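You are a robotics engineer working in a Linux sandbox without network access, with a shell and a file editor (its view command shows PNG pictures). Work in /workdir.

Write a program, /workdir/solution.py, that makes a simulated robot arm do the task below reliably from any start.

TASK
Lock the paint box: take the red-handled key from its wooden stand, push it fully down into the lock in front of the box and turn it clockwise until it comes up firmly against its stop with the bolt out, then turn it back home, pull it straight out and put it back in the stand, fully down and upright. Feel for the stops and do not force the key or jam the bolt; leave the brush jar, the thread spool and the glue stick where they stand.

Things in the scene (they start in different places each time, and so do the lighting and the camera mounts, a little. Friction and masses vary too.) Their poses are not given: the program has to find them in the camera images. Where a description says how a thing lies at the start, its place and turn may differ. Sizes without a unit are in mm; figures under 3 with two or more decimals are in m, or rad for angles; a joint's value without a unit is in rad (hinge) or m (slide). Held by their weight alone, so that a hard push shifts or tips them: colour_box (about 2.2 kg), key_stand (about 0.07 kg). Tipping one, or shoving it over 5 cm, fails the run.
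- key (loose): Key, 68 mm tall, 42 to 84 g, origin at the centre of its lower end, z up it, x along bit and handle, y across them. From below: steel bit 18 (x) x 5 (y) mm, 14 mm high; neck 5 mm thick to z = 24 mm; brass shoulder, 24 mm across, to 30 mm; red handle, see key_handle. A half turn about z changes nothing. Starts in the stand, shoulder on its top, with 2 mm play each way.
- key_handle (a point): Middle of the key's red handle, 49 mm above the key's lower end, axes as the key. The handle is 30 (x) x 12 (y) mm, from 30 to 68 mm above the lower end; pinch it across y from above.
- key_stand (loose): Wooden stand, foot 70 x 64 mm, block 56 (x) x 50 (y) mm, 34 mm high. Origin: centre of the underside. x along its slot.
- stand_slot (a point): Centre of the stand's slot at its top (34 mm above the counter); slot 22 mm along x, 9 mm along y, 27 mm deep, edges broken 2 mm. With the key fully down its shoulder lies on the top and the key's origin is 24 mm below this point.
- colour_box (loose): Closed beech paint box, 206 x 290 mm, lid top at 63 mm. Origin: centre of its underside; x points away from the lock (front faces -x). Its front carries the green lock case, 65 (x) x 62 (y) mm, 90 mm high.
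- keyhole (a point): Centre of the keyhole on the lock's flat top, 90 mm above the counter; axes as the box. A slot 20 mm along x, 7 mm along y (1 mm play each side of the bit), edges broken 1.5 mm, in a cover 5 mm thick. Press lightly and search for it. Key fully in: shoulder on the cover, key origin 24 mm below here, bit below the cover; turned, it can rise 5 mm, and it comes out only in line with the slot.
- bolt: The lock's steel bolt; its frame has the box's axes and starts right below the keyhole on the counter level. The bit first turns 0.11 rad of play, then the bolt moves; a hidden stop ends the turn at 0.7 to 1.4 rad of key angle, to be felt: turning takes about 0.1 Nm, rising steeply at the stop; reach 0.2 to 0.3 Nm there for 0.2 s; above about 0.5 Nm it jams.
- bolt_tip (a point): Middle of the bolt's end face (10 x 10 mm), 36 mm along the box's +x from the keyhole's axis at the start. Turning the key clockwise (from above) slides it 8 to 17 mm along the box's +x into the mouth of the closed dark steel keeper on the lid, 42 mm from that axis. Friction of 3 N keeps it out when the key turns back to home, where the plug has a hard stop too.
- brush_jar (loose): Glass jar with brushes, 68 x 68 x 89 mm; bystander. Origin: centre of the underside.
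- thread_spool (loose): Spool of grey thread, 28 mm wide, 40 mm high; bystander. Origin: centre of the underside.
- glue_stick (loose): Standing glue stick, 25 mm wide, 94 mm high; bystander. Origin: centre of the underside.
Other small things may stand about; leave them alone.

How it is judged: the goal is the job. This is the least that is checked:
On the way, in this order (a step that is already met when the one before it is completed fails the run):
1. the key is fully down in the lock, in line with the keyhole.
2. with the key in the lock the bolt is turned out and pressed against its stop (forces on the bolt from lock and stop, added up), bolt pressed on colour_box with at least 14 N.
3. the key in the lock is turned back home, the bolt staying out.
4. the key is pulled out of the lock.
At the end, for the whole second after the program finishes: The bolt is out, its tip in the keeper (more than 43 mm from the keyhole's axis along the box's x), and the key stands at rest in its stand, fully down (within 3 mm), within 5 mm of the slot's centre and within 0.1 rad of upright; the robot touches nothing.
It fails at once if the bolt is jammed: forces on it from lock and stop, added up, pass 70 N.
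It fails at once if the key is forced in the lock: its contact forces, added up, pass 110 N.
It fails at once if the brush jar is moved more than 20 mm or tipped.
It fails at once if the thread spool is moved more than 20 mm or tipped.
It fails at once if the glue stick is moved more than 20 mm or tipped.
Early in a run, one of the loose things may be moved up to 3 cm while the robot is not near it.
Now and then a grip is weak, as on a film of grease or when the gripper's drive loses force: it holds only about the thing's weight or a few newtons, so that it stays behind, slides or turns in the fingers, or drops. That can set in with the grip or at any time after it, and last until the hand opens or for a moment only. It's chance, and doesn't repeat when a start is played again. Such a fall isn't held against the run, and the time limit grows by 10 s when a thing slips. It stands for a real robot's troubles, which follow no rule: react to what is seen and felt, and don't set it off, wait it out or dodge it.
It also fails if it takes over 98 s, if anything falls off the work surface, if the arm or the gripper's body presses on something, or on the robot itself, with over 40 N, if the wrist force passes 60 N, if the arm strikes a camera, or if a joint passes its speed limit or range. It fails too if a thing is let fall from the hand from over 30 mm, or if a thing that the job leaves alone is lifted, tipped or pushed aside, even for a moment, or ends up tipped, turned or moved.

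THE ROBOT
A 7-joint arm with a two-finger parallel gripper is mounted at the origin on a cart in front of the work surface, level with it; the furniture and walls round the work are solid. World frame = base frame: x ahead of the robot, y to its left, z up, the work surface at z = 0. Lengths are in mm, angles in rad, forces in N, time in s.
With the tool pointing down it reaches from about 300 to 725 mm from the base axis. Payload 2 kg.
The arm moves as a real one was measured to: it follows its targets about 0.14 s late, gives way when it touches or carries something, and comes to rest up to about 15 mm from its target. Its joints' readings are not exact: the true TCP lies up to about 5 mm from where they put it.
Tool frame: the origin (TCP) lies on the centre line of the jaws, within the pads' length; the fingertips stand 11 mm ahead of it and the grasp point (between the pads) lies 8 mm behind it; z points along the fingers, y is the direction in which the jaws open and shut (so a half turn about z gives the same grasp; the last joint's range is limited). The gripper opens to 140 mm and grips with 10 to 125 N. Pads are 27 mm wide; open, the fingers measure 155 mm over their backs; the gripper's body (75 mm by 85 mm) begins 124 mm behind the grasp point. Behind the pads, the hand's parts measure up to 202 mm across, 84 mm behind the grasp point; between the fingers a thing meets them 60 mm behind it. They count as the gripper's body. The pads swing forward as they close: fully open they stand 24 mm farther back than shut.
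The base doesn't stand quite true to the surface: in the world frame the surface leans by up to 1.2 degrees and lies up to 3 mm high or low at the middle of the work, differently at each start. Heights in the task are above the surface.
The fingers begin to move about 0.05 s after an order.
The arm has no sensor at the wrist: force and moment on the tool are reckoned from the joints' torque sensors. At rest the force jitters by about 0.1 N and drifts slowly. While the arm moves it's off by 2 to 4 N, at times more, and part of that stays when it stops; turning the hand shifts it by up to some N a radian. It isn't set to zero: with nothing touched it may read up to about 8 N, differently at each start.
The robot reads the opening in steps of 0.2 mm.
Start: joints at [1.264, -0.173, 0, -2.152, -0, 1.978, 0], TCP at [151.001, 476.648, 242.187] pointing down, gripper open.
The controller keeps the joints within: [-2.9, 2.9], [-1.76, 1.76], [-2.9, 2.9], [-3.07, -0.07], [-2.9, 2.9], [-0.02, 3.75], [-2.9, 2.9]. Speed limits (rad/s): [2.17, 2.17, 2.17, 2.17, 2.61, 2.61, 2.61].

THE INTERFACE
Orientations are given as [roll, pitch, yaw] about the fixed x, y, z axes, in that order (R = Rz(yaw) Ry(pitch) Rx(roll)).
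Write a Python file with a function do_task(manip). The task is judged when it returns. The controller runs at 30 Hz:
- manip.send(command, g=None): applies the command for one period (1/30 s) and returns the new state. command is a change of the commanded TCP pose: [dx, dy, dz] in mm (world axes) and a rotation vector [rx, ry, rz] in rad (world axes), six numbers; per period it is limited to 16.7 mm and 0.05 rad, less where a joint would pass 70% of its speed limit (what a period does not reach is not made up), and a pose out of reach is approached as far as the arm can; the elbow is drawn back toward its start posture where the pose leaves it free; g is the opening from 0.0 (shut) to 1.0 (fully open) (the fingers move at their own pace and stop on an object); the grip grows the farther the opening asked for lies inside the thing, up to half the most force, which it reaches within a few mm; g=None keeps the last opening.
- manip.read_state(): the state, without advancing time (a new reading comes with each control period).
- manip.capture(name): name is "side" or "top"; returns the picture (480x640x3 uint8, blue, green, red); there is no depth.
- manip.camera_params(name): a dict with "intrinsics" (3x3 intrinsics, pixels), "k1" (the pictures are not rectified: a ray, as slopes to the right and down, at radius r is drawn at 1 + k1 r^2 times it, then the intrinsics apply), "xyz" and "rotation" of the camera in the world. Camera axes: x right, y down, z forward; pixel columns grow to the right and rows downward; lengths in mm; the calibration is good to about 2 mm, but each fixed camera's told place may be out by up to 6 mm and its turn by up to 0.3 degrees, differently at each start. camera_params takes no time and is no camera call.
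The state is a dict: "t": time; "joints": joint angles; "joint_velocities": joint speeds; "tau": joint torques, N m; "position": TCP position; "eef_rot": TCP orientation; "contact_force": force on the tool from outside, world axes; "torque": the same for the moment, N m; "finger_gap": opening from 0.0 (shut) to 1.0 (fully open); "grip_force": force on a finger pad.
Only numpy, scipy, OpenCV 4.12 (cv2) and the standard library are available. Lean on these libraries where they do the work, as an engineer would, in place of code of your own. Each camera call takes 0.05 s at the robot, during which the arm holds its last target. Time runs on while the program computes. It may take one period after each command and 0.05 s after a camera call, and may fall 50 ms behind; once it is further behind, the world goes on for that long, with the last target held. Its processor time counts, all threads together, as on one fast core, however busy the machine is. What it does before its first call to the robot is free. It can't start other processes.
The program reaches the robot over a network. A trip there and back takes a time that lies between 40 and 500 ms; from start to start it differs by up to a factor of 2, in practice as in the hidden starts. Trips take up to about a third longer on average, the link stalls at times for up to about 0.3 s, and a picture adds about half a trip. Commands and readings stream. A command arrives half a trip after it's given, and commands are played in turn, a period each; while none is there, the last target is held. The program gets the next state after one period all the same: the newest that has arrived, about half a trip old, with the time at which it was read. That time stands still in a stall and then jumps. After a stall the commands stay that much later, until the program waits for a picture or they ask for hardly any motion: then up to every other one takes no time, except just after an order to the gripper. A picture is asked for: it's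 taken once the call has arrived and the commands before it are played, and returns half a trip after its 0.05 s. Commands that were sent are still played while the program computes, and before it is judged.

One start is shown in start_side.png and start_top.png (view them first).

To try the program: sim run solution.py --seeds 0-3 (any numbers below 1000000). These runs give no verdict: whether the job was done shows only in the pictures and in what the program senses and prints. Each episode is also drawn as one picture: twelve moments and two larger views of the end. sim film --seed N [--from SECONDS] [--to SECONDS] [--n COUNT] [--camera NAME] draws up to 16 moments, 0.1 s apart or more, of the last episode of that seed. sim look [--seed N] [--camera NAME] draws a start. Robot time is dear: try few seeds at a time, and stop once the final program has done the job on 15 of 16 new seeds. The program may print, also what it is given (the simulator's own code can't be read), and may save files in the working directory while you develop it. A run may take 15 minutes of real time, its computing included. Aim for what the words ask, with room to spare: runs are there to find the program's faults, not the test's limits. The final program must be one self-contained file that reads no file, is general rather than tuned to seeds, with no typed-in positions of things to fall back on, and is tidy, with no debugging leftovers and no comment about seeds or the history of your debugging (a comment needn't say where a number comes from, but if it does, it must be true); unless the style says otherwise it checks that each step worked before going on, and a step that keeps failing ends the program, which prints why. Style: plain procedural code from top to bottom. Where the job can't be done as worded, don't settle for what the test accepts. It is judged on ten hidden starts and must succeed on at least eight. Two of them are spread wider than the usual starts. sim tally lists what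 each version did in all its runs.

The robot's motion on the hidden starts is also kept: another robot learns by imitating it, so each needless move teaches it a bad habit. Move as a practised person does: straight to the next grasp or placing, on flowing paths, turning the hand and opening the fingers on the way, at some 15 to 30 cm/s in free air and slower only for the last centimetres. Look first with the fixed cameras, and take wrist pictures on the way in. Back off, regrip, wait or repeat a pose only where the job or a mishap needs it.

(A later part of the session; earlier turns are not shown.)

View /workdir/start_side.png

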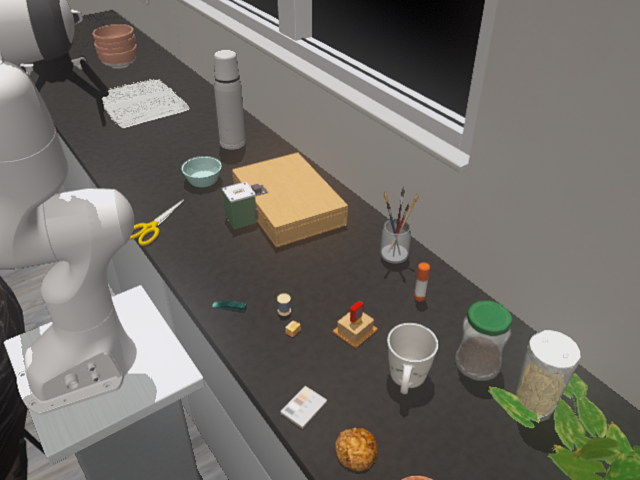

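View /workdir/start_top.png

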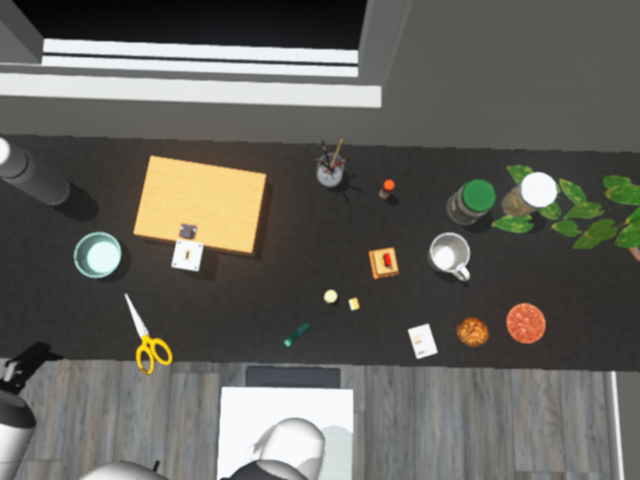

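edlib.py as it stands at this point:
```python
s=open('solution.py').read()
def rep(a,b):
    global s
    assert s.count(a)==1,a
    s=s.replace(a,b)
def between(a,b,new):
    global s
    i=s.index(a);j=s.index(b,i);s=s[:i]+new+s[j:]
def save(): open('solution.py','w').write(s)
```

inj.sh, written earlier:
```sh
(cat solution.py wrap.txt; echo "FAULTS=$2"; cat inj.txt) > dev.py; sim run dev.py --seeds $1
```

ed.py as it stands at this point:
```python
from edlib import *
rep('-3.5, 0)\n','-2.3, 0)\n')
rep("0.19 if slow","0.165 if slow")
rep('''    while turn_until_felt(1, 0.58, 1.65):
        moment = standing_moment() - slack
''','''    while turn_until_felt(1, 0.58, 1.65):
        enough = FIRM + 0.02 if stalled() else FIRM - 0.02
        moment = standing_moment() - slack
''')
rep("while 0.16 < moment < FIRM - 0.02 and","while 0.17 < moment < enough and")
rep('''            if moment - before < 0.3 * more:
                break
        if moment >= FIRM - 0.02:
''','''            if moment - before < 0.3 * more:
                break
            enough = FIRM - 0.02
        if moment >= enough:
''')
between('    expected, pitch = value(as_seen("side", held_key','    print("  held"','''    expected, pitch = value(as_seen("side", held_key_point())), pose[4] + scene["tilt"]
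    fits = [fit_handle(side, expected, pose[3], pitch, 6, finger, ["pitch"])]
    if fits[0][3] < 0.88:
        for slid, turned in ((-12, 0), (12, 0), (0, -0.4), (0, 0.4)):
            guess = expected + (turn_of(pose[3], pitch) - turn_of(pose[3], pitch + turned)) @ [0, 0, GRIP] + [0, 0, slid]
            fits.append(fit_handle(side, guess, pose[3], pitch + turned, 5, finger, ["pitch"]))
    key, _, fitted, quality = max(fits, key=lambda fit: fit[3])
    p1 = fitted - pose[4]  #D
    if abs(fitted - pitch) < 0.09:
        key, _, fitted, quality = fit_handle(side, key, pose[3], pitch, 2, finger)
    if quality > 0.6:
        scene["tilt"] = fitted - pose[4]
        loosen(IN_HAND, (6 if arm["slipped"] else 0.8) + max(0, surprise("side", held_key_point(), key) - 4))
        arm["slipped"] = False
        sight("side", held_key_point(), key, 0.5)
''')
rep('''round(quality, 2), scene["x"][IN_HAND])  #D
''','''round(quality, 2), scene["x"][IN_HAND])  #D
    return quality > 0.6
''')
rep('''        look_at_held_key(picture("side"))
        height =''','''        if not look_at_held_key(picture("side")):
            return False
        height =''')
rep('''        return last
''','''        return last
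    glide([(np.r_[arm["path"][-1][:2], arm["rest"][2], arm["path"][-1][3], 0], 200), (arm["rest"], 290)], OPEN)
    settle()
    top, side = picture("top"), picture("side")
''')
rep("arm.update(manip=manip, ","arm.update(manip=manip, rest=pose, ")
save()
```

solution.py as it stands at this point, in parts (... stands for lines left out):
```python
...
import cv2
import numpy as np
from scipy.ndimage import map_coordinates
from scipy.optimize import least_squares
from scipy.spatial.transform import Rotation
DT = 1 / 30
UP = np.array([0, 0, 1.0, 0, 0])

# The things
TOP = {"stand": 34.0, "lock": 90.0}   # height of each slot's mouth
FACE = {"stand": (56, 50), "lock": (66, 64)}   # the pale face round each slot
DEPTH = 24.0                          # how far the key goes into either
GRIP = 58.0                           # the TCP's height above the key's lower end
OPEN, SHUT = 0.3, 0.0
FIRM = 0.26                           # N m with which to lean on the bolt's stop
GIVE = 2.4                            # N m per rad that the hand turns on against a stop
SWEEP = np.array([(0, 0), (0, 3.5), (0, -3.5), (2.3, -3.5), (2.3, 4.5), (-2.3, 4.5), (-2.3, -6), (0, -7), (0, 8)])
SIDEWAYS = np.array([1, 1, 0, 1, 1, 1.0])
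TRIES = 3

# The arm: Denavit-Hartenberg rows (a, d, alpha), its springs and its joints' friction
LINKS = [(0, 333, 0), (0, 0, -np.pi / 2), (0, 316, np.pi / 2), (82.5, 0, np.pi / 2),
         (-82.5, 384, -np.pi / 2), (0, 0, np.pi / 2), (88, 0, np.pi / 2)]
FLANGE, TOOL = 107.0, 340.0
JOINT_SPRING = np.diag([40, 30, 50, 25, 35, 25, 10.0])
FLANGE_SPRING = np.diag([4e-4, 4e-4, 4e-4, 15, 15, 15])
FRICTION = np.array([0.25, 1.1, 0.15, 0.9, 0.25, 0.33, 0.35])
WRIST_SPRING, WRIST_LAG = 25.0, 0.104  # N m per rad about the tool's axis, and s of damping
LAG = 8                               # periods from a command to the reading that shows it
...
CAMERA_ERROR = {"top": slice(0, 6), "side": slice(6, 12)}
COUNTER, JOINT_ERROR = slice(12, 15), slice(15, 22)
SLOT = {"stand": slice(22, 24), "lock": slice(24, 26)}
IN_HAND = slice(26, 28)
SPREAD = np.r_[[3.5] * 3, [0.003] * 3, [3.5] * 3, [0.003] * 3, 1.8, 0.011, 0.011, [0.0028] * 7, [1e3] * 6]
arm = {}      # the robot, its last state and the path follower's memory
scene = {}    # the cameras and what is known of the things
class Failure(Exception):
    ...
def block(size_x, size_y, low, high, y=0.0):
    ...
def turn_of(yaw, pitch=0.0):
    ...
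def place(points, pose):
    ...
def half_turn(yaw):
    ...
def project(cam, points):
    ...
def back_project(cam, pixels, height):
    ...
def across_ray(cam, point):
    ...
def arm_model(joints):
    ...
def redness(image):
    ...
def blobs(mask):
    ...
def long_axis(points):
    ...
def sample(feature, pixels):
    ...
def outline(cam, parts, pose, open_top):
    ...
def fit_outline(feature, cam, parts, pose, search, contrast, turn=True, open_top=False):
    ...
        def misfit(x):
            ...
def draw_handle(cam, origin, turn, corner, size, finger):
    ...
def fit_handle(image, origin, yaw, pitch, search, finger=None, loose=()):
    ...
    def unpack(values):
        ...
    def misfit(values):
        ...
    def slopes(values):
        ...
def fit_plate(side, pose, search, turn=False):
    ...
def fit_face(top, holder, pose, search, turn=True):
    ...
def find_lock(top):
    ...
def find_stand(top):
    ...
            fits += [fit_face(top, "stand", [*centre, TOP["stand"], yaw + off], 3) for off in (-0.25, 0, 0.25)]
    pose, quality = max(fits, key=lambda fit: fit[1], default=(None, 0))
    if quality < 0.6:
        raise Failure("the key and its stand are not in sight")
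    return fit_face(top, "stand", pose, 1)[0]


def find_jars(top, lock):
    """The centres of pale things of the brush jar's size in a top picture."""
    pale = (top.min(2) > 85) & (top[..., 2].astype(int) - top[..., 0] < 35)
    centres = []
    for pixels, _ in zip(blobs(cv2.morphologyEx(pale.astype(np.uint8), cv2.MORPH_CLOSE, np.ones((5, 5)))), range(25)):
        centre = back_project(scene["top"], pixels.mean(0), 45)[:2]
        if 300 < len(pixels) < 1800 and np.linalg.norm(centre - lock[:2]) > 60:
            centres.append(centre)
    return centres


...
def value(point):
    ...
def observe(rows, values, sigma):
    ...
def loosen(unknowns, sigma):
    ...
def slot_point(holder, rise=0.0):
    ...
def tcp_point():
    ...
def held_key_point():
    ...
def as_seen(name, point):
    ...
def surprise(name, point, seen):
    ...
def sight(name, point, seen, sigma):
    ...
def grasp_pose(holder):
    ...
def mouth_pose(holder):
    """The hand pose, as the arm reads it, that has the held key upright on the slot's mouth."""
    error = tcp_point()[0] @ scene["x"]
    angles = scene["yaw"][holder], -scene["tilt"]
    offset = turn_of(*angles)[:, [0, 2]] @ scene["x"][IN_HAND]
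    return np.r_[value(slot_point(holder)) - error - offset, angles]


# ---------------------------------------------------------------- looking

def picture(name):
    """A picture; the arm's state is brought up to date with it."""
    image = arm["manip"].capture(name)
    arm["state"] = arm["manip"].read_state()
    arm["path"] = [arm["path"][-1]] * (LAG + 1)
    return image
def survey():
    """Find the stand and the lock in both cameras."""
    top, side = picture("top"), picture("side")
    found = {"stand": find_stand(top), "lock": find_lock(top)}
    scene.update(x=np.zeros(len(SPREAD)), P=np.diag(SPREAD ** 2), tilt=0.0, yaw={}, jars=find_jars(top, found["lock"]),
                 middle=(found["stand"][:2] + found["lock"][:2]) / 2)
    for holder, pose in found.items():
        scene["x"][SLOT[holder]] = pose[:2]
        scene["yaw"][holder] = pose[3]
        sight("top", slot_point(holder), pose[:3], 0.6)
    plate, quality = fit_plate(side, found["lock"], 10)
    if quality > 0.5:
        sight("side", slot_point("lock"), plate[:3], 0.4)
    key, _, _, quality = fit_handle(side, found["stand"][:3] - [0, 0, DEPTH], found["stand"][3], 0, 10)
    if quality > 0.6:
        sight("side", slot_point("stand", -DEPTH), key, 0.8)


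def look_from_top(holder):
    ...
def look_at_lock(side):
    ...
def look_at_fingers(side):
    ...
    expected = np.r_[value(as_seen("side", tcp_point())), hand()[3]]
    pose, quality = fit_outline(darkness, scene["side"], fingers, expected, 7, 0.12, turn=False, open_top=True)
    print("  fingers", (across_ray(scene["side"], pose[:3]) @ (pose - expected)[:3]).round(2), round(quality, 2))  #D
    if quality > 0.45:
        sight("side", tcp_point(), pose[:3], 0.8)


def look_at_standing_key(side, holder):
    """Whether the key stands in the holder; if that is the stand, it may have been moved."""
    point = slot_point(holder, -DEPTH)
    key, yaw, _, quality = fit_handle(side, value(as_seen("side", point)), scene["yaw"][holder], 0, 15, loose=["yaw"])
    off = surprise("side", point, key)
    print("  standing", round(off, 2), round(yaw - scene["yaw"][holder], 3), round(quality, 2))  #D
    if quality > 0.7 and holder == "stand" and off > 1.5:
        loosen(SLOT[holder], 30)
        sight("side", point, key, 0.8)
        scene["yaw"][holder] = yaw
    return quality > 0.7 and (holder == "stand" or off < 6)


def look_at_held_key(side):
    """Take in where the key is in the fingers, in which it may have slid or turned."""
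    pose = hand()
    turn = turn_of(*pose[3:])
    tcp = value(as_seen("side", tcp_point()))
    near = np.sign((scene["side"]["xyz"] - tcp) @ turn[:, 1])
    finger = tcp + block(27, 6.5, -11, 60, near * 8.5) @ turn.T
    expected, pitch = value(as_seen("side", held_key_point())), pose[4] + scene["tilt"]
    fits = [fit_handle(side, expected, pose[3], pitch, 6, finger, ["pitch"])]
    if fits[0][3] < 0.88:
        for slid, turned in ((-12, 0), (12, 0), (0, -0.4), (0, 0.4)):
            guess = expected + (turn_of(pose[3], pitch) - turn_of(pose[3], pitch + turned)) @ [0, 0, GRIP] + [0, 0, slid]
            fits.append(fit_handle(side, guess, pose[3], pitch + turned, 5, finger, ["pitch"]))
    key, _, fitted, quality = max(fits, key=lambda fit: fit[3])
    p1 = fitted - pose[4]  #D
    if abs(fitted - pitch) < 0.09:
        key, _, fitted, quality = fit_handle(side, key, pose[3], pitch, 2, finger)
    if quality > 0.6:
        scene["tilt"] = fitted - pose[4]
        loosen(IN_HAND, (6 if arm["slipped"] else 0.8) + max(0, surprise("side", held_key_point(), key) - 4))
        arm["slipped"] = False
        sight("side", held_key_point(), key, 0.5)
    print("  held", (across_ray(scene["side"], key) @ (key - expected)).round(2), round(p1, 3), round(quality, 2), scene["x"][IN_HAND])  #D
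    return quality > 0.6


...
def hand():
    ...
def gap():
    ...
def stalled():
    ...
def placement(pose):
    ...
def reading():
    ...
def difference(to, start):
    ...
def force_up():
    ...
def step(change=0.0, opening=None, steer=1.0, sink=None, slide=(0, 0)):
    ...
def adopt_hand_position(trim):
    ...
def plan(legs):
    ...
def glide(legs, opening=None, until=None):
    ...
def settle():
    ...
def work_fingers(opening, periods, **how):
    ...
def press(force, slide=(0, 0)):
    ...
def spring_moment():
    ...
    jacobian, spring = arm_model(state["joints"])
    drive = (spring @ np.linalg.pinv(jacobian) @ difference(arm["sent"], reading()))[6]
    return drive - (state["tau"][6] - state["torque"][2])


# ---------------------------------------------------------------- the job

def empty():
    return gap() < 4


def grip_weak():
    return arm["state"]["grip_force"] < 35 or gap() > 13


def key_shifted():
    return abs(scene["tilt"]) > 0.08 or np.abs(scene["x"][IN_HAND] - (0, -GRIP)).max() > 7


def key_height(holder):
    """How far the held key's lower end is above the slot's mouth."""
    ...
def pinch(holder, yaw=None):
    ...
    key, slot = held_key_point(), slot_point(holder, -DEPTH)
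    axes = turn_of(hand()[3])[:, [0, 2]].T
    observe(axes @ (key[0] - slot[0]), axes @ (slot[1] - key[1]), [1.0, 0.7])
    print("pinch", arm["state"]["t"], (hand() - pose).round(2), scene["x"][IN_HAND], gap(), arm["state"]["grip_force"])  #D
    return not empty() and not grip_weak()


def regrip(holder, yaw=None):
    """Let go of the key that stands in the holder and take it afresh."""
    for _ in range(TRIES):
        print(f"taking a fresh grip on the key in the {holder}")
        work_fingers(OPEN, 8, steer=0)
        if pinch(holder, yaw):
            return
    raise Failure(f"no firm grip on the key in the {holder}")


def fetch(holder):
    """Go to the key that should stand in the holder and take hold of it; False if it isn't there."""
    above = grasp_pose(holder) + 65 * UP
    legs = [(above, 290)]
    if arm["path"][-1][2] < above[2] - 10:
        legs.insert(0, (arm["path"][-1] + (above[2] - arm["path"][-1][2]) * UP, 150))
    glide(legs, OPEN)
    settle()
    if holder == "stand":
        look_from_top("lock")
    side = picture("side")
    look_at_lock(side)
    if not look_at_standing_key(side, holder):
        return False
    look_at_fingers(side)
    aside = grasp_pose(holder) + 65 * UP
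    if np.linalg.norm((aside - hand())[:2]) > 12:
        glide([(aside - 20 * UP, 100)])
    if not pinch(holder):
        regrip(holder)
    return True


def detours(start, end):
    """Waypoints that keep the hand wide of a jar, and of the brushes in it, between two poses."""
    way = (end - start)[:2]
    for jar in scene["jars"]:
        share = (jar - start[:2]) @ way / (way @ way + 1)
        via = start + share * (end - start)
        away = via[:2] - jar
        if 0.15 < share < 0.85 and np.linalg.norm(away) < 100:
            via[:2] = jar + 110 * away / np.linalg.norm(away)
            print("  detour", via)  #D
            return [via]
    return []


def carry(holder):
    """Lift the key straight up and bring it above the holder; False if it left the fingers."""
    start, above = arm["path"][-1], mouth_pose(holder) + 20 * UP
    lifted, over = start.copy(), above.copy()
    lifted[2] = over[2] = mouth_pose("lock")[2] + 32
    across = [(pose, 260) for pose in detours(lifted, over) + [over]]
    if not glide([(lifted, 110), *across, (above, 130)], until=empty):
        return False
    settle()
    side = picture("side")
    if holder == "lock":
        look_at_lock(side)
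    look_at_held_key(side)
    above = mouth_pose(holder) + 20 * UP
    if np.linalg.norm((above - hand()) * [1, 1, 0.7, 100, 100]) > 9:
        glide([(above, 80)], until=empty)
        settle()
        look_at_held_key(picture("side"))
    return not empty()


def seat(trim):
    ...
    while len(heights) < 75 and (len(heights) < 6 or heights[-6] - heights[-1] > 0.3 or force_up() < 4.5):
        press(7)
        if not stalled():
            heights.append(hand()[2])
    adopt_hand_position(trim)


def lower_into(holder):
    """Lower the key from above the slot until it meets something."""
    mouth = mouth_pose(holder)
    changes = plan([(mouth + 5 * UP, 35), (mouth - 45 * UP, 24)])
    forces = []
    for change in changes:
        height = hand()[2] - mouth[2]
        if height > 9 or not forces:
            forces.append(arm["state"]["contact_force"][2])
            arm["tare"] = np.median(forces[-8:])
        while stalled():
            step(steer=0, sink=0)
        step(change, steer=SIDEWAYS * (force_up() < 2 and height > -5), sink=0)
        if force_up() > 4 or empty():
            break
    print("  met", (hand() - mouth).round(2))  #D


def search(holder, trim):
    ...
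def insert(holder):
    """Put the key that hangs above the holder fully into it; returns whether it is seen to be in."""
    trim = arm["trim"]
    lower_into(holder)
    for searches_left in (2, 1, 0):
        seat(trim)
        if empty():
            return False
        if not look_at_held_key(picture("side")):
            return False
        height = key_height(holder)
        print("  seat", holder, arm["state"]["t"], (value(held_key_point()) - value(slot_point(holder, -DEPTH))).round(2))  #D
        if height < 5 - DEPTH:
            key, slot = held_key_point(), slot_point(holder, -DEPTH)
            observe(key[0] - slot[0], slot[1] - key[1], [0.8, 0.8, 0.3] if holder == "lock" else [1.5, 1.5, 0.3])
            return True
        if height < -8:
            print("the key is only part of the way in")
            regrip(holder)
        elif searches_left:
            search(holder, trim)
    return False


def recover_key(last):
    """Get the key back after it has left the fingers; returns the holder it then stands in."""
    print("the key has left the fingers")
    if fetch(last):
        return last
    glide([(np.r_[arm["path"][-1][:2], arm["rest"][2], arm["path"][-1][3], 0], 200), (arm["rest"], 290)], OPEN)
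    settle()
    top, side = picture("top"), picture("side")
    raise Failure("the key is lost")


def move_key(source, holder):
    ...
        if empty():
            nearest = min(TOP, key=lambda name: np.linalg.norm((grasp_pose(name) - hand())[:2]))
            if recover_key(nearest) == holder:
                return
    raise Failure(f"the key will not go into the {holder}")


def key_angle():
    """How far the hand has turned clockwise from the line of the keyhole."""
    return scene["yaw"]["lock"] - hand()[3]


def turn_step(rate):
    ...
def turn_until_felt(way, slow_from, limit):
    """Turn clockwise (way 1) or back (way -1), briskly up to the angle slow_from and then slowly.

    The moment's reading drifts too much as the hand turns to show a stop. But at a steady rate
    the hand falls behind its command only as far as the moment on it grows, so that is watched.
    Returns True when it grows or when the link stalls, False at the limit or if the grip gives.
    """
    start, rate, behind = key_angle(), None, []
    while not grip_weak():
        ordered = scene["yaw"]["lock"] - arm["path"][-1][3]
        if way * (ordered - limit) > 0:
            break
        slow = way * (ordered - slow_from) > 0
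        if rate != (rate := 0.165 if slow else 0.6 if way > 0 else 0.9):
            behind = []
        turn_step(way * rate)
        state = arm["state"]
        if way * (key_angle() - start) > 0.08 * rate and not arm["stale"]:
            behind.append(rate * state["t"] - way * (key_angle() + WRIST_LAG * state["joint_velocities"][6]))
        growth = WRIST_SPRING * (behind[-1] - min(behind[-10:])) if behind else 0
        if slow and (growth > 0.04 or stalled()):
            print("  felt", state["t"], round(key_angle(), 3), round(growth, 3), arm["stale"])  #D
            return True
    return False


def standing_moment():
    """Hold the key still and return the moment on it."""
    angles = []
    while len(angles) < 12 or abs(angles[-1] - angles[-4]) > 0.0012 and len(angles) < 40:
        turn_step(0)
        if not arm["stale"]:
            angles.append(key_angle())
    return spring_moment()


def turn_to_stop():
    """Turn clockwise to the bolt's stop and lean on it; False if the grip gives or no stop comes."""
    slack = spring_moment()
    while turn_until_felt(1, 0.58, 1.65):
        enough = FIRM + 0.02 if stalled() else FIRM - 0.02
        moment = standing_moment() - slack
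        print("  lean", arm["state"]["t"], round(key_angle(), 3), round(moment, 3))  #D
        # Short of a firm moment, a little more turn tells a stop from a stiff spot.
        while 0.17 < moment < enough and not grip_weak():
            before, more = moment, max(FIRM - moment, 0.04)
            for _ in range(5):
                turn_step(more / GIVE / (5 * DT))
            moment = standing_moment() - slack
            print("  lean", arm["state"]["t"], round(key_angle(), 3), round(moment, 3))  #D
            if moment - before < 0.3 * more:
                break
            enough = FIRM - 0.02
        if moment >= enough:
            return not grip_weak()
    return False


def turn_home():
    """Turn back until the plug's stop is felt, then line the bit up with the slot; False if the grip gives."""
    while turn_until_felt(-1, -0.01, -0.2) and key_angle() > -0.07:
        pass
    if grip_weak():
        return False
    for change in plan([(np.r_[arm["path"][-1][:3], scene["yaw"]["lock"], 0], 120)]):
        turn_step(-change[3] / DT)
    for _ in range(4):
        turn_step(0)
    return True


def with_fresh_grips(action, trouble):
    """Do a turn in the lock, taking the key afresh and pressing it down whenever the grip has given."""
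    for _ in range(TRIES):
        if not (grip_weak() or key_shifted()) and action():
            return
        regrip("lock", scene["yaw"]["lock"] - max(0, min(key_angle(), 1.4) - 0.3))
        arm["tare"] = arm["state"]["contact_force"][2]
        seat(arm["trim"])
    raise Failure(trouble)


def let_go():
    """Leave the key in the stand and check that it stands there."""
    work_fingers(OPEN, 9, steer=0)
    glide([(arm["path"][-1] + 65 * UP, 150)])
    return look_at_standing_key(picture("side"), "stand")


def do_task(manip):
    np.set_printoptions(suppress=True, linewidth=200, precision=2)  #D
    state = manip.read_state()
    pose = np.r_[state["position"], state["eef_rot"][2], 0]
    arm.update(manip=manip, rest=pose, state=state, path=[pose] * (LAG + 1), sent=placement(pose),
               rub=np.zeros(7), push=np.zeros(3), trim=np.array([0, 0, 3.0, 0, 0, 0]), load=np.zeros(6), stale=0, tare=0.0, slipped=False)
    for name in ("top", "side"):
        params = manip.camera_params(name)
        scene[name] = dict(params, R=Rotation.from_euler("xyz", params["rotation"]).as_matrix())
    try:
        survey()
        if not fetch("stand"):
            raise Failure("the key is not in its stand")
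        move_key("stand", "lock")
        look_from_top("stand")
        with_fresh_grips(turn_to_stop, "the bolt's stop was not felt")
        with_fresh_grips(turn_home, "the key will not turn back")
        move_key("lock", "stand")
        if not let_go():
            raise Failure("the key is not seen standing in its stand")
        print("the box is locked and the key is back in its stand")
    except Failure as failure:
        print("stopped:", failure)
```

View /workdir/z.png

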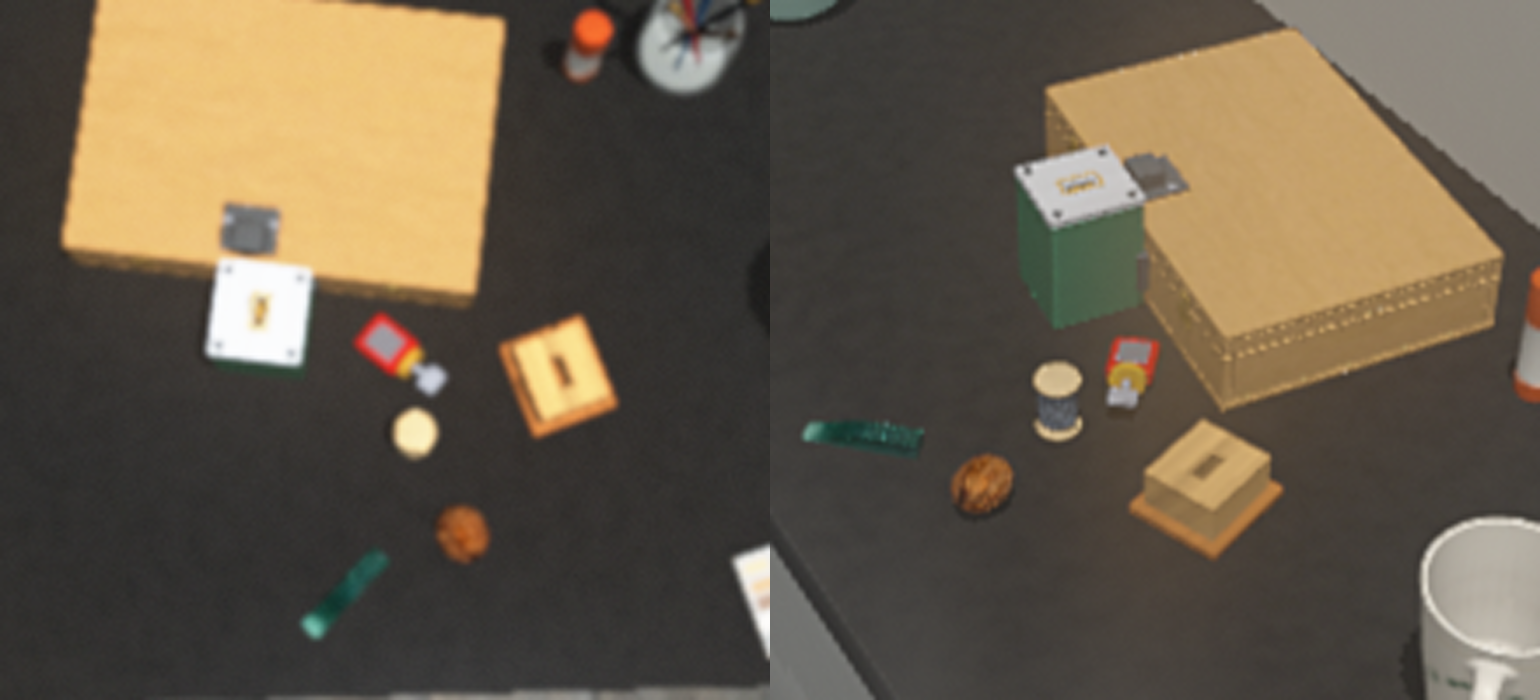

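```bash
cd /workdir; cat > ed.py <<'E'
from edlib import *
rep("OPEN, SHUT = 0.3, 0.0","OPEN, WIDE, SHUT = 0.3, 0.36, 0.0       # openings; WIDE goes round the handle's 30 mm")
rep("FIRM = 0.26 ","FIRM = 0.27 ")
rep('''def find_jars''','''def find_lying_key(top):
    """The middle of the fallen key's handle in a top picture, and the way its bit points.

    The handle is the red patch that has brass, and beyond that bright steel, off one of its sides.
    """
    cam, found = scene["top"], []
    brass, steel = top[..., 1].astype(np.float32) - top[..., 0], top[..., 0].astype(np.float32)
    red = ((redness(top) > 60) & (top[..., 1] < 0.5 * top[..., 2])).astype(np.uint8)
    for pixels, _ in zip(blobs(cv2.morphologyEx(red, cv2.MORPH_CLOSE, np.ones((3, 3)))), range(10)):
        if not 40 < len(pixels) < 300 or scene["red"][pixels[:, 1], pixels[:, 0]].mean() > 0.6:
            continue
        height = 10 + support(back_project(cam, pixels.mean(0)[None], 40))[0]
        centre, along = long_axis(back_project(cam, pixels, height))
        for yaw in along + np.arange(4) * np.pi / 2:
            pose = np.r_[centre, height, yaw]
            shoulder = project(cam, place(np.array([[22, -6, 3], [22, 0, 3], [22, 6, 3]]), pose))
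            bit = project(cam, place(np.array([[42, -4, 6], [42, 4, 6]]), pose))
            found.append((min(sample(brass, shoulder).mean(), 150) + min(sample(steel, bit).mean(), 150), pose))
    score, pose = max(found, key=lambda entry: entry[0], default=(0, None))
    print("  lying", pose, [round(f[0]) for f in found])  #D
    if score < 140:
        raise Failure("the fallen key is not in sight")
    return pose


def find_jars''')
rep('''tilt=0.0, yaw={}, jars=find_jars(top, found["lock"]),
''','''tilt=0.0, quarter=0.0, yaw={},
                 jars=find_jars(top, found["lock"]), red=redness(top) > 45,
''')
rep('''    angles = scene["yaw"][holder], -scene["tilt"]
''','''    angles = scene["yaw"][holder] + scene["quarter"], -scene["tilt"]
''')
rep('''# ---------------------------------------------------------------- looking
''','''def support(points):
    """The height of the box, the lock or the stand under each point; 0 over the counter."""
    heights = np.zeros(len(points))
    for holder, ahead, size, height in (("stand", 0, (70, 64), 34), ("lock", 135, (206, 290), 63), ("lock", 0, (66, 64), 90)):
        local = ((points - value(slot_point(holder))) @ turn_of(scene["yaw"][holder]))[:, :2] - [ahead, 0]
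        heights[(2 * np.abs(local) < size).all(1)] = height
    return heights


def crowding(top, pose, key):
    """How deep the hand in this pose would reach into the things in a top picture, or out of reach."""
    sections = ((10, 14, 32), (35, 14, 32), (60, 20, 55), (90, 20, 70), (130, 40, 60), (180, 45, 45), (260, 55, 55))
    corners = np.array([(sx * x, sy * y, back) for back, x, y in sections for sx in (-1, 1) for sy in (-1, -0.5, 0, 0.5, 1)])
    points = pose[:3] + corners @ turn_of(*pose[3:]).T
    pixels = project(scene["top"], points * [1, 1, 0] + [0, 0, 35])
    heights = 42.0 * (sample(top.max(2), pixels) > 100) + 55.0 * (sample(redness(top), pixels) > 60)
    heights[np.linalg.norm((points - key)[:, :2], axis=1) < 45] = 0
    heights = np.where(support(points) > 0, support(points), heights)
    for jar in scene["jars"]:
        heights[np.linalg.norm(points[:, :2] - jar, axis=1) < 55] = 105
    wrist = np.linalg.norm((pose[:3] + TOOL * turn_of(*pose[3:])[:, 2])[:2])
    return (heights + 5 - points[:, 2]).clip(0).sum() + 3 * max(0, wrist - 680, 280 - wrist)


# ---------------------------------------------------------------- looking
''')
between("def look_at_standing_key",'def look_at_held_key','''def look_at_standing_key(side, holder):
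    """Whether the key stands in the holder; if that is the stand, it may have been moved."""
    point = slot_point(holder, -DEPTH)
    key, yaw, _, quality = fit_handle(side, value(as_seen("side", point)), scene["yaw"][holder], 0, 15, loose=["yaw"])
    off = surprise("side", point, key)
    print("  standing", holder, round(off, 2), round(yaw - scene["yaw"][holder], 3), round(quality, 2))  #D
    if quality > 0.8 and holder == "stand" and off > 1.5:
        loosen(SLOT[holder], 30)
        sight("side", point, key, 0.8)
        scene["yaw"][holder] = yaw
    return quality > 0.8 and (holder == "stand" or off < 6)


''')
between("def look_at_held_key",'    print("  held"','''def fit_pinched_key(side, expected):
    """The key between the pads: its origin, its tilt in them and the quality of the fit."""
    yaw, hand_pitch = hand()[3:]
    turn, pitch = turn_of(yaw, hand_pitch), hand_pitch + scene["tilt"]
    tcp = value(as_seen("side", tcp_point()))
    near = np.sign((scene["side"]["xyz"] - tcp) @ turn[:, 1])
    finger = tcp + block(27, 6.5, -11, 60, near * 8.5) @ turn.T
    fits = [fit_handle(side, expected, yaw, pitch, 6, finger, ["pitch"])]
    if fits[0][3] < 0.88:
        for slid, turned in ((-12, 0), (12, 0), (0, -0.4), (0, 0.4)):
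            swing = (turn_of(yaw, pitch) - turn_of(yaw, pitch + turned)) @ [0, 0, GRIP]
            fits.append(fit_handle(side, expected + swing + [0, 0, slid], yaw, pitch + turned, 5, finger, ["pitch"]))
    key, _, fitted, quality = max(fits, key=lambda fit: fit[3])
    if abs(fitted - pitch) < 0.09:     # within the fit's scatter
        key, _, fitted, quality = fit_handle(side, key, yaw, pitch, 2, finger)
    return key, fitted - hand_pitch, quality


def look_at_held_key(side):
    """Take in where the key is in the fingers, in which it may have slid or turned; False if it isn't seen."""
    expected, tilt = value(as_seen("side", held_key_point())), scene["tilt"]
    if scene["quarter"]:
        key, _, _, quality = fit_handle(side, expected, hand()[3] - scene["quarter"], 0, 6)
    else:
        key, tilt, quality = fit_pinched_key(side, expected)
    p1 = tilt  #D
    if quality > 0.6:
        loosen(IN_HAND, (6 if arm["slipped"] else 0.8) + max(0, surprise("side", held_key_point(), key) - 4))
        sight("side", held_key_point(), key, 0.5)
        scene["tilt"], arm["slipped"] = tilt, False
''')
between("def empty","def key_shifted",'''def empty():
    return gap() < 4 or arm["state"]["grip_force"] < 0.1


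def grip_weak():
    return arm["state"]["grip_force"] < 35 or empty()


''')
between("def pinch","def regrip",'''def shut_on(width, key_point, sigma):
    """Shut the fingers on the key, whose lower end is at key_point; returns whether they hold it firmly."""
    work_fingers((width + 2) / 140, 11)
    for count in range(18):
        step(opening=max(SHUT, (width - 4 * count) / 140), steer=0)
        if count > 2 and not grip_weak():
            break
    step(opening=SHUT, steer=0)
    scene["x"][IN_HAND], scene["P"][IN_HAND], scene["P"][:, IN_HAND] = (0, -GRIP), 0, 0
    loosen(IN_HAND, 100)
    held, axes = held_key_point(), turn_of(*hand()[3:])[:, [0, 2]].T
    observe(axes @ (held[0] - key_point[0]), axes @ (key_point[1] - held[1]), sigma)
    arm["slipped"] = False
    print("pinch", arm["state"]["t"], scene["x"][IN_HAND], gap(), arm["state"]["grip_force"])  #D
    return not grip_weak() and abs(gap() - width) < 7


def pinch(holder, yaw=None):
    """Bring the open fingers round the handle of the key in the holder and shut them."""
    pose = grasp_pose(holder)
    if yaw is not None:
        pose[3] = yaw
    glide([(pose, 70)], OPEN)
    scene["tilt"] = scene["quarter"] = 0.0
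    return shut_on(12, slot_point(holder, -DEPTH), [1.0, 0.7])


''')
between("def fetch","def detours",'''def travel(pose, height, opening=None, until=None):
    """Rise straight to the height, cross over, wide of any jar, and come down to the pose."""
    lifted, over = arm["path"][-1].copy(), pose.copy()
    lifted[2] = over[2] = height
    across = [(via, 260) for via in detours(lifted, over) + [over]]
    return glide([(lifted, 110), *across, (pose, 130)], opening, until)


def take_key(holder):
    """From above the key that stands in the holder, look at it and take hold of it."""
    settle()
    if holder == "stand":
        look_from_top("lock")
    side = picture("side")
    look_at_lock(side)
    if not look_at_standing_key(side, holder):
        print(f"the key is not seen well in the {holder}; going by its last known place")
    look_at_fingers(side)
    if np.linalg.norm((grasp_pose(holder) - hand())[:2]) > 12:
        glide([(grasp_pose(holder) + 45 * UP, 100)])
    if not pinch(holder):
        regrip(holder)


''')
between("def carry","    settle()\n    side = picture(\"side\")\n    if holder == \"lock\"",'''def carry(holder):
    """Lift the key straight up and bring it above the holder; False if it left the fingers."""
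    clear = TOP["lock"] + 32 - min(scene["x"][IN_HAND][1], -GRIP)
    if not travel(mouth_pose(holder) + 20 * UP, clear, until=empty):
        return False
''')
rep('''        if not look_at_held_key(picture("side")):
            return False
''','''        if not look_at_held_key(picture("side")) and arm["slipped"]:
            return False
''')
rep('''        if height < -8:
''','''        if height < -8 and scene["quarter"]:
            return True
        if height < -8:
''')
between("def recover_key","def key_angle",'''def plan_pick_up(top, lying):
    """How to pinch the lying key across its width so that a quarter turn about the jaws stands it up.

    The hand leans back from the bit as it picks and to a side of the stand as it puts the key in.
    Returns the hand pose for picking, the key's tilt in the hand and the hand's yaw from the stand's.
    """
    stand, options = value(slot_point("stand")), []
    for lean in (0.7, 0.5, 0.3):
        for flip in (1, -1):
            azimuth = np.arctan2(lying[1], lying[0])
            yaw = azimuth + (lying[3] + (flip < 0) * np.pi - azimuth + np.pi) % (2 * np.pi) - np.pi
            turn = turn_of(yaw, -flip * lean)
            corner = turn @ [-flip * 13.5, 0, -11]       # the pads' lowest corner, from the TCP
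            pick = np.r_[lying[:3] - [0, 0, 8] - corner, yaw, -flip * lean]
            tilt = -flip * (np.pi / 2 + LYING_SLOPE - lean)
            for quarter in (np.pi / 2, -np.pi / 2):
                put = np.r_[stand + [0, 0, 30], scene["yaw"]["stand"] + quarter, -tilt]
                twist = max(abs(yaw - azimuth), abs(put[3] - np.arctan2(put[1], put[0])))
                cost = crowding(top, pick, lying[:3]) + crowding(top, put, lying[:3]) + 300 * max(0, twist - 2.1)
                options.append((cost + 5 * twist - 30 * lean, pick, tilt, quarter))
    print("  options", sorted(round(o[0]) for o in options), min(options, key=lambda option: option[0]))  #D
    return min(options, key=lambda option: option[0])[1:]


def stand_fallen_key_up():
    """Find the key where it has fallen, pick it up and put it in the stand, as far as that succeeds."""
    travel(arm["rest"], arm["rest"][2], WIDE)
    look_from_top("stand")
    top = picture("top")
    lying = find_lying_key(top)
    lying[:3] += value(slot_point("stand")) - value(as_seen("top", slot_point("stand"))) * [1, 1, 0] - [0, 0, TOP["stand"]] * np.array([1, 1, 1]) * 0
    pick, scene["tilt"], scene["quarter"] = plan_pick_up(top, lying)
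    travel(pick + 25 * UP, max(pick[2] + 60, 170), WIDE)
    settle()
    pick[:3] -= tcp_point()[0] @ scene["x"]
    trim = arm["trim"]
    lower_to(pick)
    adopt_hand_position(trim)
    glide([(arm["path"][-1] + 2.5 * UP, 30)])
    touch = hand()[2] - pick[2]
    end = place(np.array([49 * np.cos(LYING_SLOPE), 0, 49 * np.sin(LYING_SLOPE) + min(touch - 0.5, 4)]), lying)
    if shut_on(30, (np.zeros((3, len(SPREAD))), end), [3.0, 3.0]) and carry("stand"):
        insert("stand")
    work_fingers(WIDE, 9, steer=0)
    back = np.r_[45 * turn_of(*hand()[3:])[:, 2], 0, 0]
    glide([(arm["path"][-1] + back + 20 * UP, 100), (grasp_pose("stand") + 70 * UP, 200)])


def recover_key():
    """Find the key after it has left the fingers; returns the holder it then stands in."""
    print("the key has left the fingers")
    for _ in range(TRIES):
        lowest = min(TOP, key=lambda holder: np.linalg.norm((grasp_pose(holder) - hand())[:2]))
        glide([(arm["path"][-1] + max(0, grasp_pose(lowest)[2] + 65 - arm["path"][-1][2]) * UP, 150)], OPEN)
        settle()
        side = picture("side")
        for holder in TOP:
            if look_at_standing_key(side, holder):
                return holder
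        stand_fallen_key_up()
    raise Failure("the fallen key could not be put back in its stand")


def move_key(holder):
    """Take the pinched key to the holder and put it fully in. Returns whether it is still in the hand."""
    for _ in range(TRIES + 1):
        if carry(holder) and insert(holder):
            return True
        if empty():
            found = recover_key()
            if found == holder == "stand":
                return False
            above = grasp_pose(found) + 65 * UP
            travel(above, max(above[2], hand()[2]), OPEN)
            take_key(found)
            if found == holder:
                press_down()
                return True
    raise Failure(f"the key will not go into the {holder}")


''')
rep('''    lying[:3] += value(slot_point("stand")) - value(as_seen("top", slot_point("stand"))) * [1, 1, 0] - [0, 0, TOP["stand"]] * np.array([1, 1, 1]) * 0
''','''    level = np.zeros((3, len(SPREAD)))
    level[2, COUNTER] = np.r_[1, lying[:2] - scene["middle"]]
    lying[:3] = back_project(scene["top"], project(scene["top"], lying[:3]), value(as_seen("top", (level, lying[:3])))[2])
    lying[:3] -= (as_seen("top", (level, lying[:3]))[0] - level) @ scene["x"]
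''')
between("def lower_into","    changes = plan",'''def press_down():
    """Press the key, just taken hold of, down in its holder."""
    arm["tare"] = arm["state"]["contact_force"][2]
    seat(arm["trim"])


def lower_to(mouth):
    """Lower the hand through the pose until it meets something."""
''')
rep("    lower_into(holder)\n","    lower_to(mouth_pose(holder))\n")
rep("        if force_up() > 4 or empty():","        if force_up() > 4 or gap() < 4:")
rep('''        arm["tare"] = arm["state"]["contact_force"][2]
        seat(arm["trim"])
    raise''','''        press_down()
    raise''')
rep("GRIP = 58.0 ","LYING_SLOPE = 0.16                    # a lying key rests on its shoulder and its handle's end, bit up\nGRIP = 58.0 ")
# stop
rep('''growth > 0.04 or stalled()):
''','''growth > 0.035 or stalled()):
            # Take back what the hand has yet to follow, so that it stops at once.
            arm["path"] = [pose + [0, 0, 0, way * rate * WRIST_LAG, 0] for pose in arm["path"]]
''')
between("def turn_to_stop","def turn_home",'''def turn_to_stop():
    """Turn clockwise to the bolt's stop and lean on it; False if the grip gives or no stop comes."""
    while turn_until_felt(1, 0.58, 1.65):
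        moment = standing_moment()
        print("  lean", arm["state"]["t"], round(key_angle(), 3), round(moment, 3))  #D
        firm = moment > FIRM
        # Short of that, a little more turn tells a stop from a stiff spot.
        while moment > 0.165 and not firm and not grip_weak():
            before, more = moment, max(FIRM - moment, 0.045)
            for _ in range(5):
                turn_step(more / GIVE / (5 * DT))
            moment = standing_moment()
            print("  lean", arm["state"]["t"], round(key_angle(), 3), round(moment, 3))  #D
            if moment - before < 0.45 * more and moment < FIRM + 0.03:
                break
            firm = moment > FIRM - 0.04
        if firm:
            return not grip_weak()
    return False


''')
rep("    return spring_moment()\n","    return spring_moment() - arm[\"slack\"]\n")
between("def let_go","def do_task",'''def let_go():
    """Leave the key in the stand and draw the hand up."""
    work_fingers(OPEN, 9, steer=0)
    glide([(arm["path"][-1] + 65 * UP, 150)])


''')
between('        if not fetch("stand")','        print("the box is locked','''        glide([(grasp_pose("stand") + 65 * UP, 290)], OPEN)
        take_key("stand")
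        move_key("lock")
        look_from_top("stand")
        arm["slack"] = spring_moment()
        with_fresh_grips(turn_to_stop, "the bolt's stop was not felt")
        with_fresh_grips(turn_home, "the key will not turn back")
        if move_key("stand"):
            let_go()
        if not look_at_standing_key(picture("side"), "stand"):
            recover_key()
''')
save()
E
python3 ed.py; sh inj.sh 10-13 '{58800:("carry","lock",45,20,8),87474:("turn_to_stop",None,45,11.9,999),74918:("carry","stand",0,12.5,999),48054:("carry","lock",48,20,8)}'
```

```text
seed 10: stopped at 34.52 s: the arm or the gripper's body pressed on something with over 40 N (arm wrist2 on counter_c5) (34.52 s, 0.37 s of it while the program computed)
  peaks (forces smoothed over 0.04 s; joint_speed as a share of its limit): {'wrist_N': 13.22, 'joint_speed': 0.71}
  printed:
      top lock [  7.   -19.89] -0.005 1.0
      plate [ 0.13 -0.19] 0.77 -0.011
      standing stand 0.45 0.021 0.97
      fingers [-2.   -0.02] 0.85
    pinch 7.0333 [  0.15 -54.41] 9.299999999999999 61.779030561447144
    INJECT ('carry', 'lock', 45, 20, 8) 8.5417
    the key has left the fingers
      standing stand 40.26 0.625 0.34
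      standing lock 36.41 0.053 0.28
      detour [215.92 310.7  242.11   0.89   0.  ]
      top stand [-0.44  0.79] -0.005 1.0
      lying [457.25 -60.    10.     4.07] [58, 56, 257, 68]
      options [18, 76, 81, 139, 182, 224, 245, 282, 311, 368, 565, 623] (np.float64(18.190968831692842), array([451.91, -65.32,  16.77,   0.93,   0.3 ]), 1.4307963267948964, -1.5707963267948966)
      detour [213.44 314.94 170.     1.17   0.08]
      met [-4.55  1.68  5.04 -0.    0.  ]
    pinch 21.5917 [-37.27 -17.04] 25.264999999999997 61.644019969389774
      held [-5.9  -3.94] 1.431 0.82 [-42.6  -12.93]
      held [8.04 4.38] 1.431 0.96 [-30.25 -20.09]
      met [ -3.25 -23.03   6.64  -0.06   0.  ]
      held [ 0.77 -0.83] 1.431 0.88 [-30.5  -20.85]
      seat stand 32.8667 [ -5.38 -24.34  30.16]
      search [-0.04 19.17  0.16  0.14 -0.  ]
      drop [  4.54 -39.43  -8.7   -0.03   0.05]
seed 11: ran (38.93 s, 0.21 s of it while the program computed)
  peaks (forces smoothed over 0.04 s; joint_speed as a share of its limit): {'wrist_N': 12.13, 'joint_speed': 0.34}
  printed:
      top lock [-8.24 25.4 ] -0.005 1.0
      plate [-0.36 -0.06] 1.0 0.008
      standing stand 0.56 0.044 0.97
      fingers [-1.46 -0.9 ] 0.58
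    pinch 7.4167 [ -0.32 -56.23] 8.68 62.564488649368286
      plate [-0.12  0.01] 0.9 0.021
      held [ 1.48 -2.39] 0.0 0.95 [  0.67 -58.53]
      met [  0.6    0.09 -24.7   -0.    -0.  ]
      held [0.53 1.07] 0.0 0.94 [  1.1  -57.85]
      seat lock 13.7167 [ 1.12  0.14 -0.03]
      top stand [-0.67 -0.67] -0.006 1.0
      felt 15.1083 0.54 0.001 2
    INJECT ('turn_to_stop', None, 45, 11.9, 999) 15.4333
      lean 15.6583 0.612 0.169
      lean 16.55 0.653 0.142
    taking a fresh grip on the key in the lock
    pinch 18.9667 [  0.02 -56.97] 8.835 61.54680132865906
      felt 20.5 0.6 0.051 0
      lean 20.9333 0.653 0.177
      lean 21.7667 0.69 0.21
      felt 22.2917 0.711 0.0 2
      lean 22.7917 0.774 0.182
      lean 23.6333 0.809 0.196
      felt 25.2667 1.009 0.042 0
      lean 25.7 1.056 0.345
      held [ 0.53 -2.16] 0.0 0.93 [  0.61 -59.37]
      met [  0.56  -0.11 -25.22  -0.    -0.  ]
      held [0.03 0.84] 0.0 0.92 [  0.65 -58.67]
      seat stand 36.0333 [ 1.42 -0.22 -0.85]
      standing stand 1.13 0.026 0.96
    the box is locked and the key is back in its stand
    LOG 87474
seed 12: ran (34.73 s, 0.17 s of it while the program computed)
  peaks (forces smoothed over 0.04 s; joint_speed as a share of its limit): {'wrist_N': 12.68, 'joint_speed': 0.34}
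  printed:
      top lock [-12.76   9.08] -0.004 1.0
      plate [-0.34 -0.23] 0.96 0.009
      standing stand 0.43 0.024 0.98
      fingers [-2.07  0.26] 0.78
    pinch 6.9167 [ -0.47 -57.59] 8.99 61.94483041763306
      plate [ 0.54 -1.07] 0.9 0.007
      held [2.48 0.42] 0.0 0.96 [  0.71 -57.58]
      met [  0.39  -0.06 -22.46  -0.    -0.  ]
      held [0.1 0.1] 0.0 0.95 [  0.79 -57.53]
      seat lock 13.3333 [ 0.42 -0.11  1.56]
      top stand [-0.48 -0.1 ] -0.001 1.0
      felt 16.3083 0.845 0.037 0
      lean 16.7 0.866 0.181
      lean 17.3 0.896 0.295
    INJECT ('carry', 'stand', 0, 12.5, 999) 20.2667
    the key has left the fingers
      standing stand 36.73 0.479 0.33
      standing lock 0.65 0.012 0.96
      plate [ 0.4  -1.05] 0.85 0.014
      standing lock 0.79 0.012 0.96
      fingers [0.09 1.8 ] 0.78
    pinch 24.975 [  0.09 -57.06] 9.145 61.966320276260376
      held [-0.87  0.86] 0.0 0.95 [ -0.6  -56.27]
      met [  1.01  -0.27 -24.69   0.    -0.  ]
      held [2.02 0.33] 0.0 0.85 [  0.82 -56.17]
      seat stand 31.8167 [ 2.46 -1.04 -0.57]
      standing stand 1.14 0.002 0.98
    the box is locked and the key is back in its stand
    LOG 74918
seed 13: stopped at 36.53 s: the force at the wrist passed 60 N (36.53 s, 0.51 s of it while the program computed)
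  peaks (forces smoothed over 0.04 s; joint_speed as a share of its limit): {'wrist_N': 60.03, 'joint_speed': 0.25}
  printed:
      top lock [ -6.1 -26.8] -0.0 1.0
      plate [-0.1  -0.35] 1.0 -0.007
      standing stand 0.49 0.029 0.98
      fingers [ 2.51 -0.35] 0.54
    pinch 6.6083 [ -0.49 -57.45] 8.99 61.912829875946045
    INJECT ('carry', 'lock', 48, 20, 8) 8.2
    the key has left the fingers
      standing stand 38.24 0.004 0.24
      standing lock 43.05 0.095 0.24
      detour [226.01 301.21 242.11   0.76   0.  ]
      top stand [0.04 0.73] -0.013 1.0
      lying [479.88  32.18  10.     4.41] [157, 57, 252, 158]
      options [270, 270, 290, 293, 295, 298, 509, 512, 512, 512, 522, 523] (np.float64(269.55267151538425), array([474.02,  27.46,  18.2 ,   1.27,   0.5 ]), 1.2307963267948965, -1.5707963267948966)
      detour [224.67 303.04 170.     1.26   0.17]
      met [ 2.43  0.08 57.96 -0.01  0.01]
    pinch 19.5667 [ -7.33 -69.64] 0.0 0.0
      standing stand 37.54 -0.011 0.17
      standing lock 43.6 0.033 0.28
      detour [216.99 315.37 242.11   0.81  -0.  ]
      top stand [ 0.01 -0.04] -0.015 1.0
      lying [479.88  32.18  10.     4.41] [157, 57, 252, 156]
      options [270, 270, 290, 293, 295, 298, 509, 512, 512, 512, 522, 523] (np.float64(269.5626053593986), array([474.02,  27.45,  18.2 ,   1.27,   0.5 ]), 1.2307963267948965, -1.5707963267948966)
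      detour [224.67 303.04 170.     1.26   0.17]
seed 10 drawn, picture: /workdir/pics/film_42_10.png
seed 11 drawn, picture: /workdir/pics/film_42_11.png
seed 12 drawn, picture: /workdir/pics/film_42_12.png
seed 13 drawn, picture: /workdir/pics/film_42_13.png
4 run
```

View /workdir/pics/film_42_10.png

View /workdir/pics/film_42_13.png

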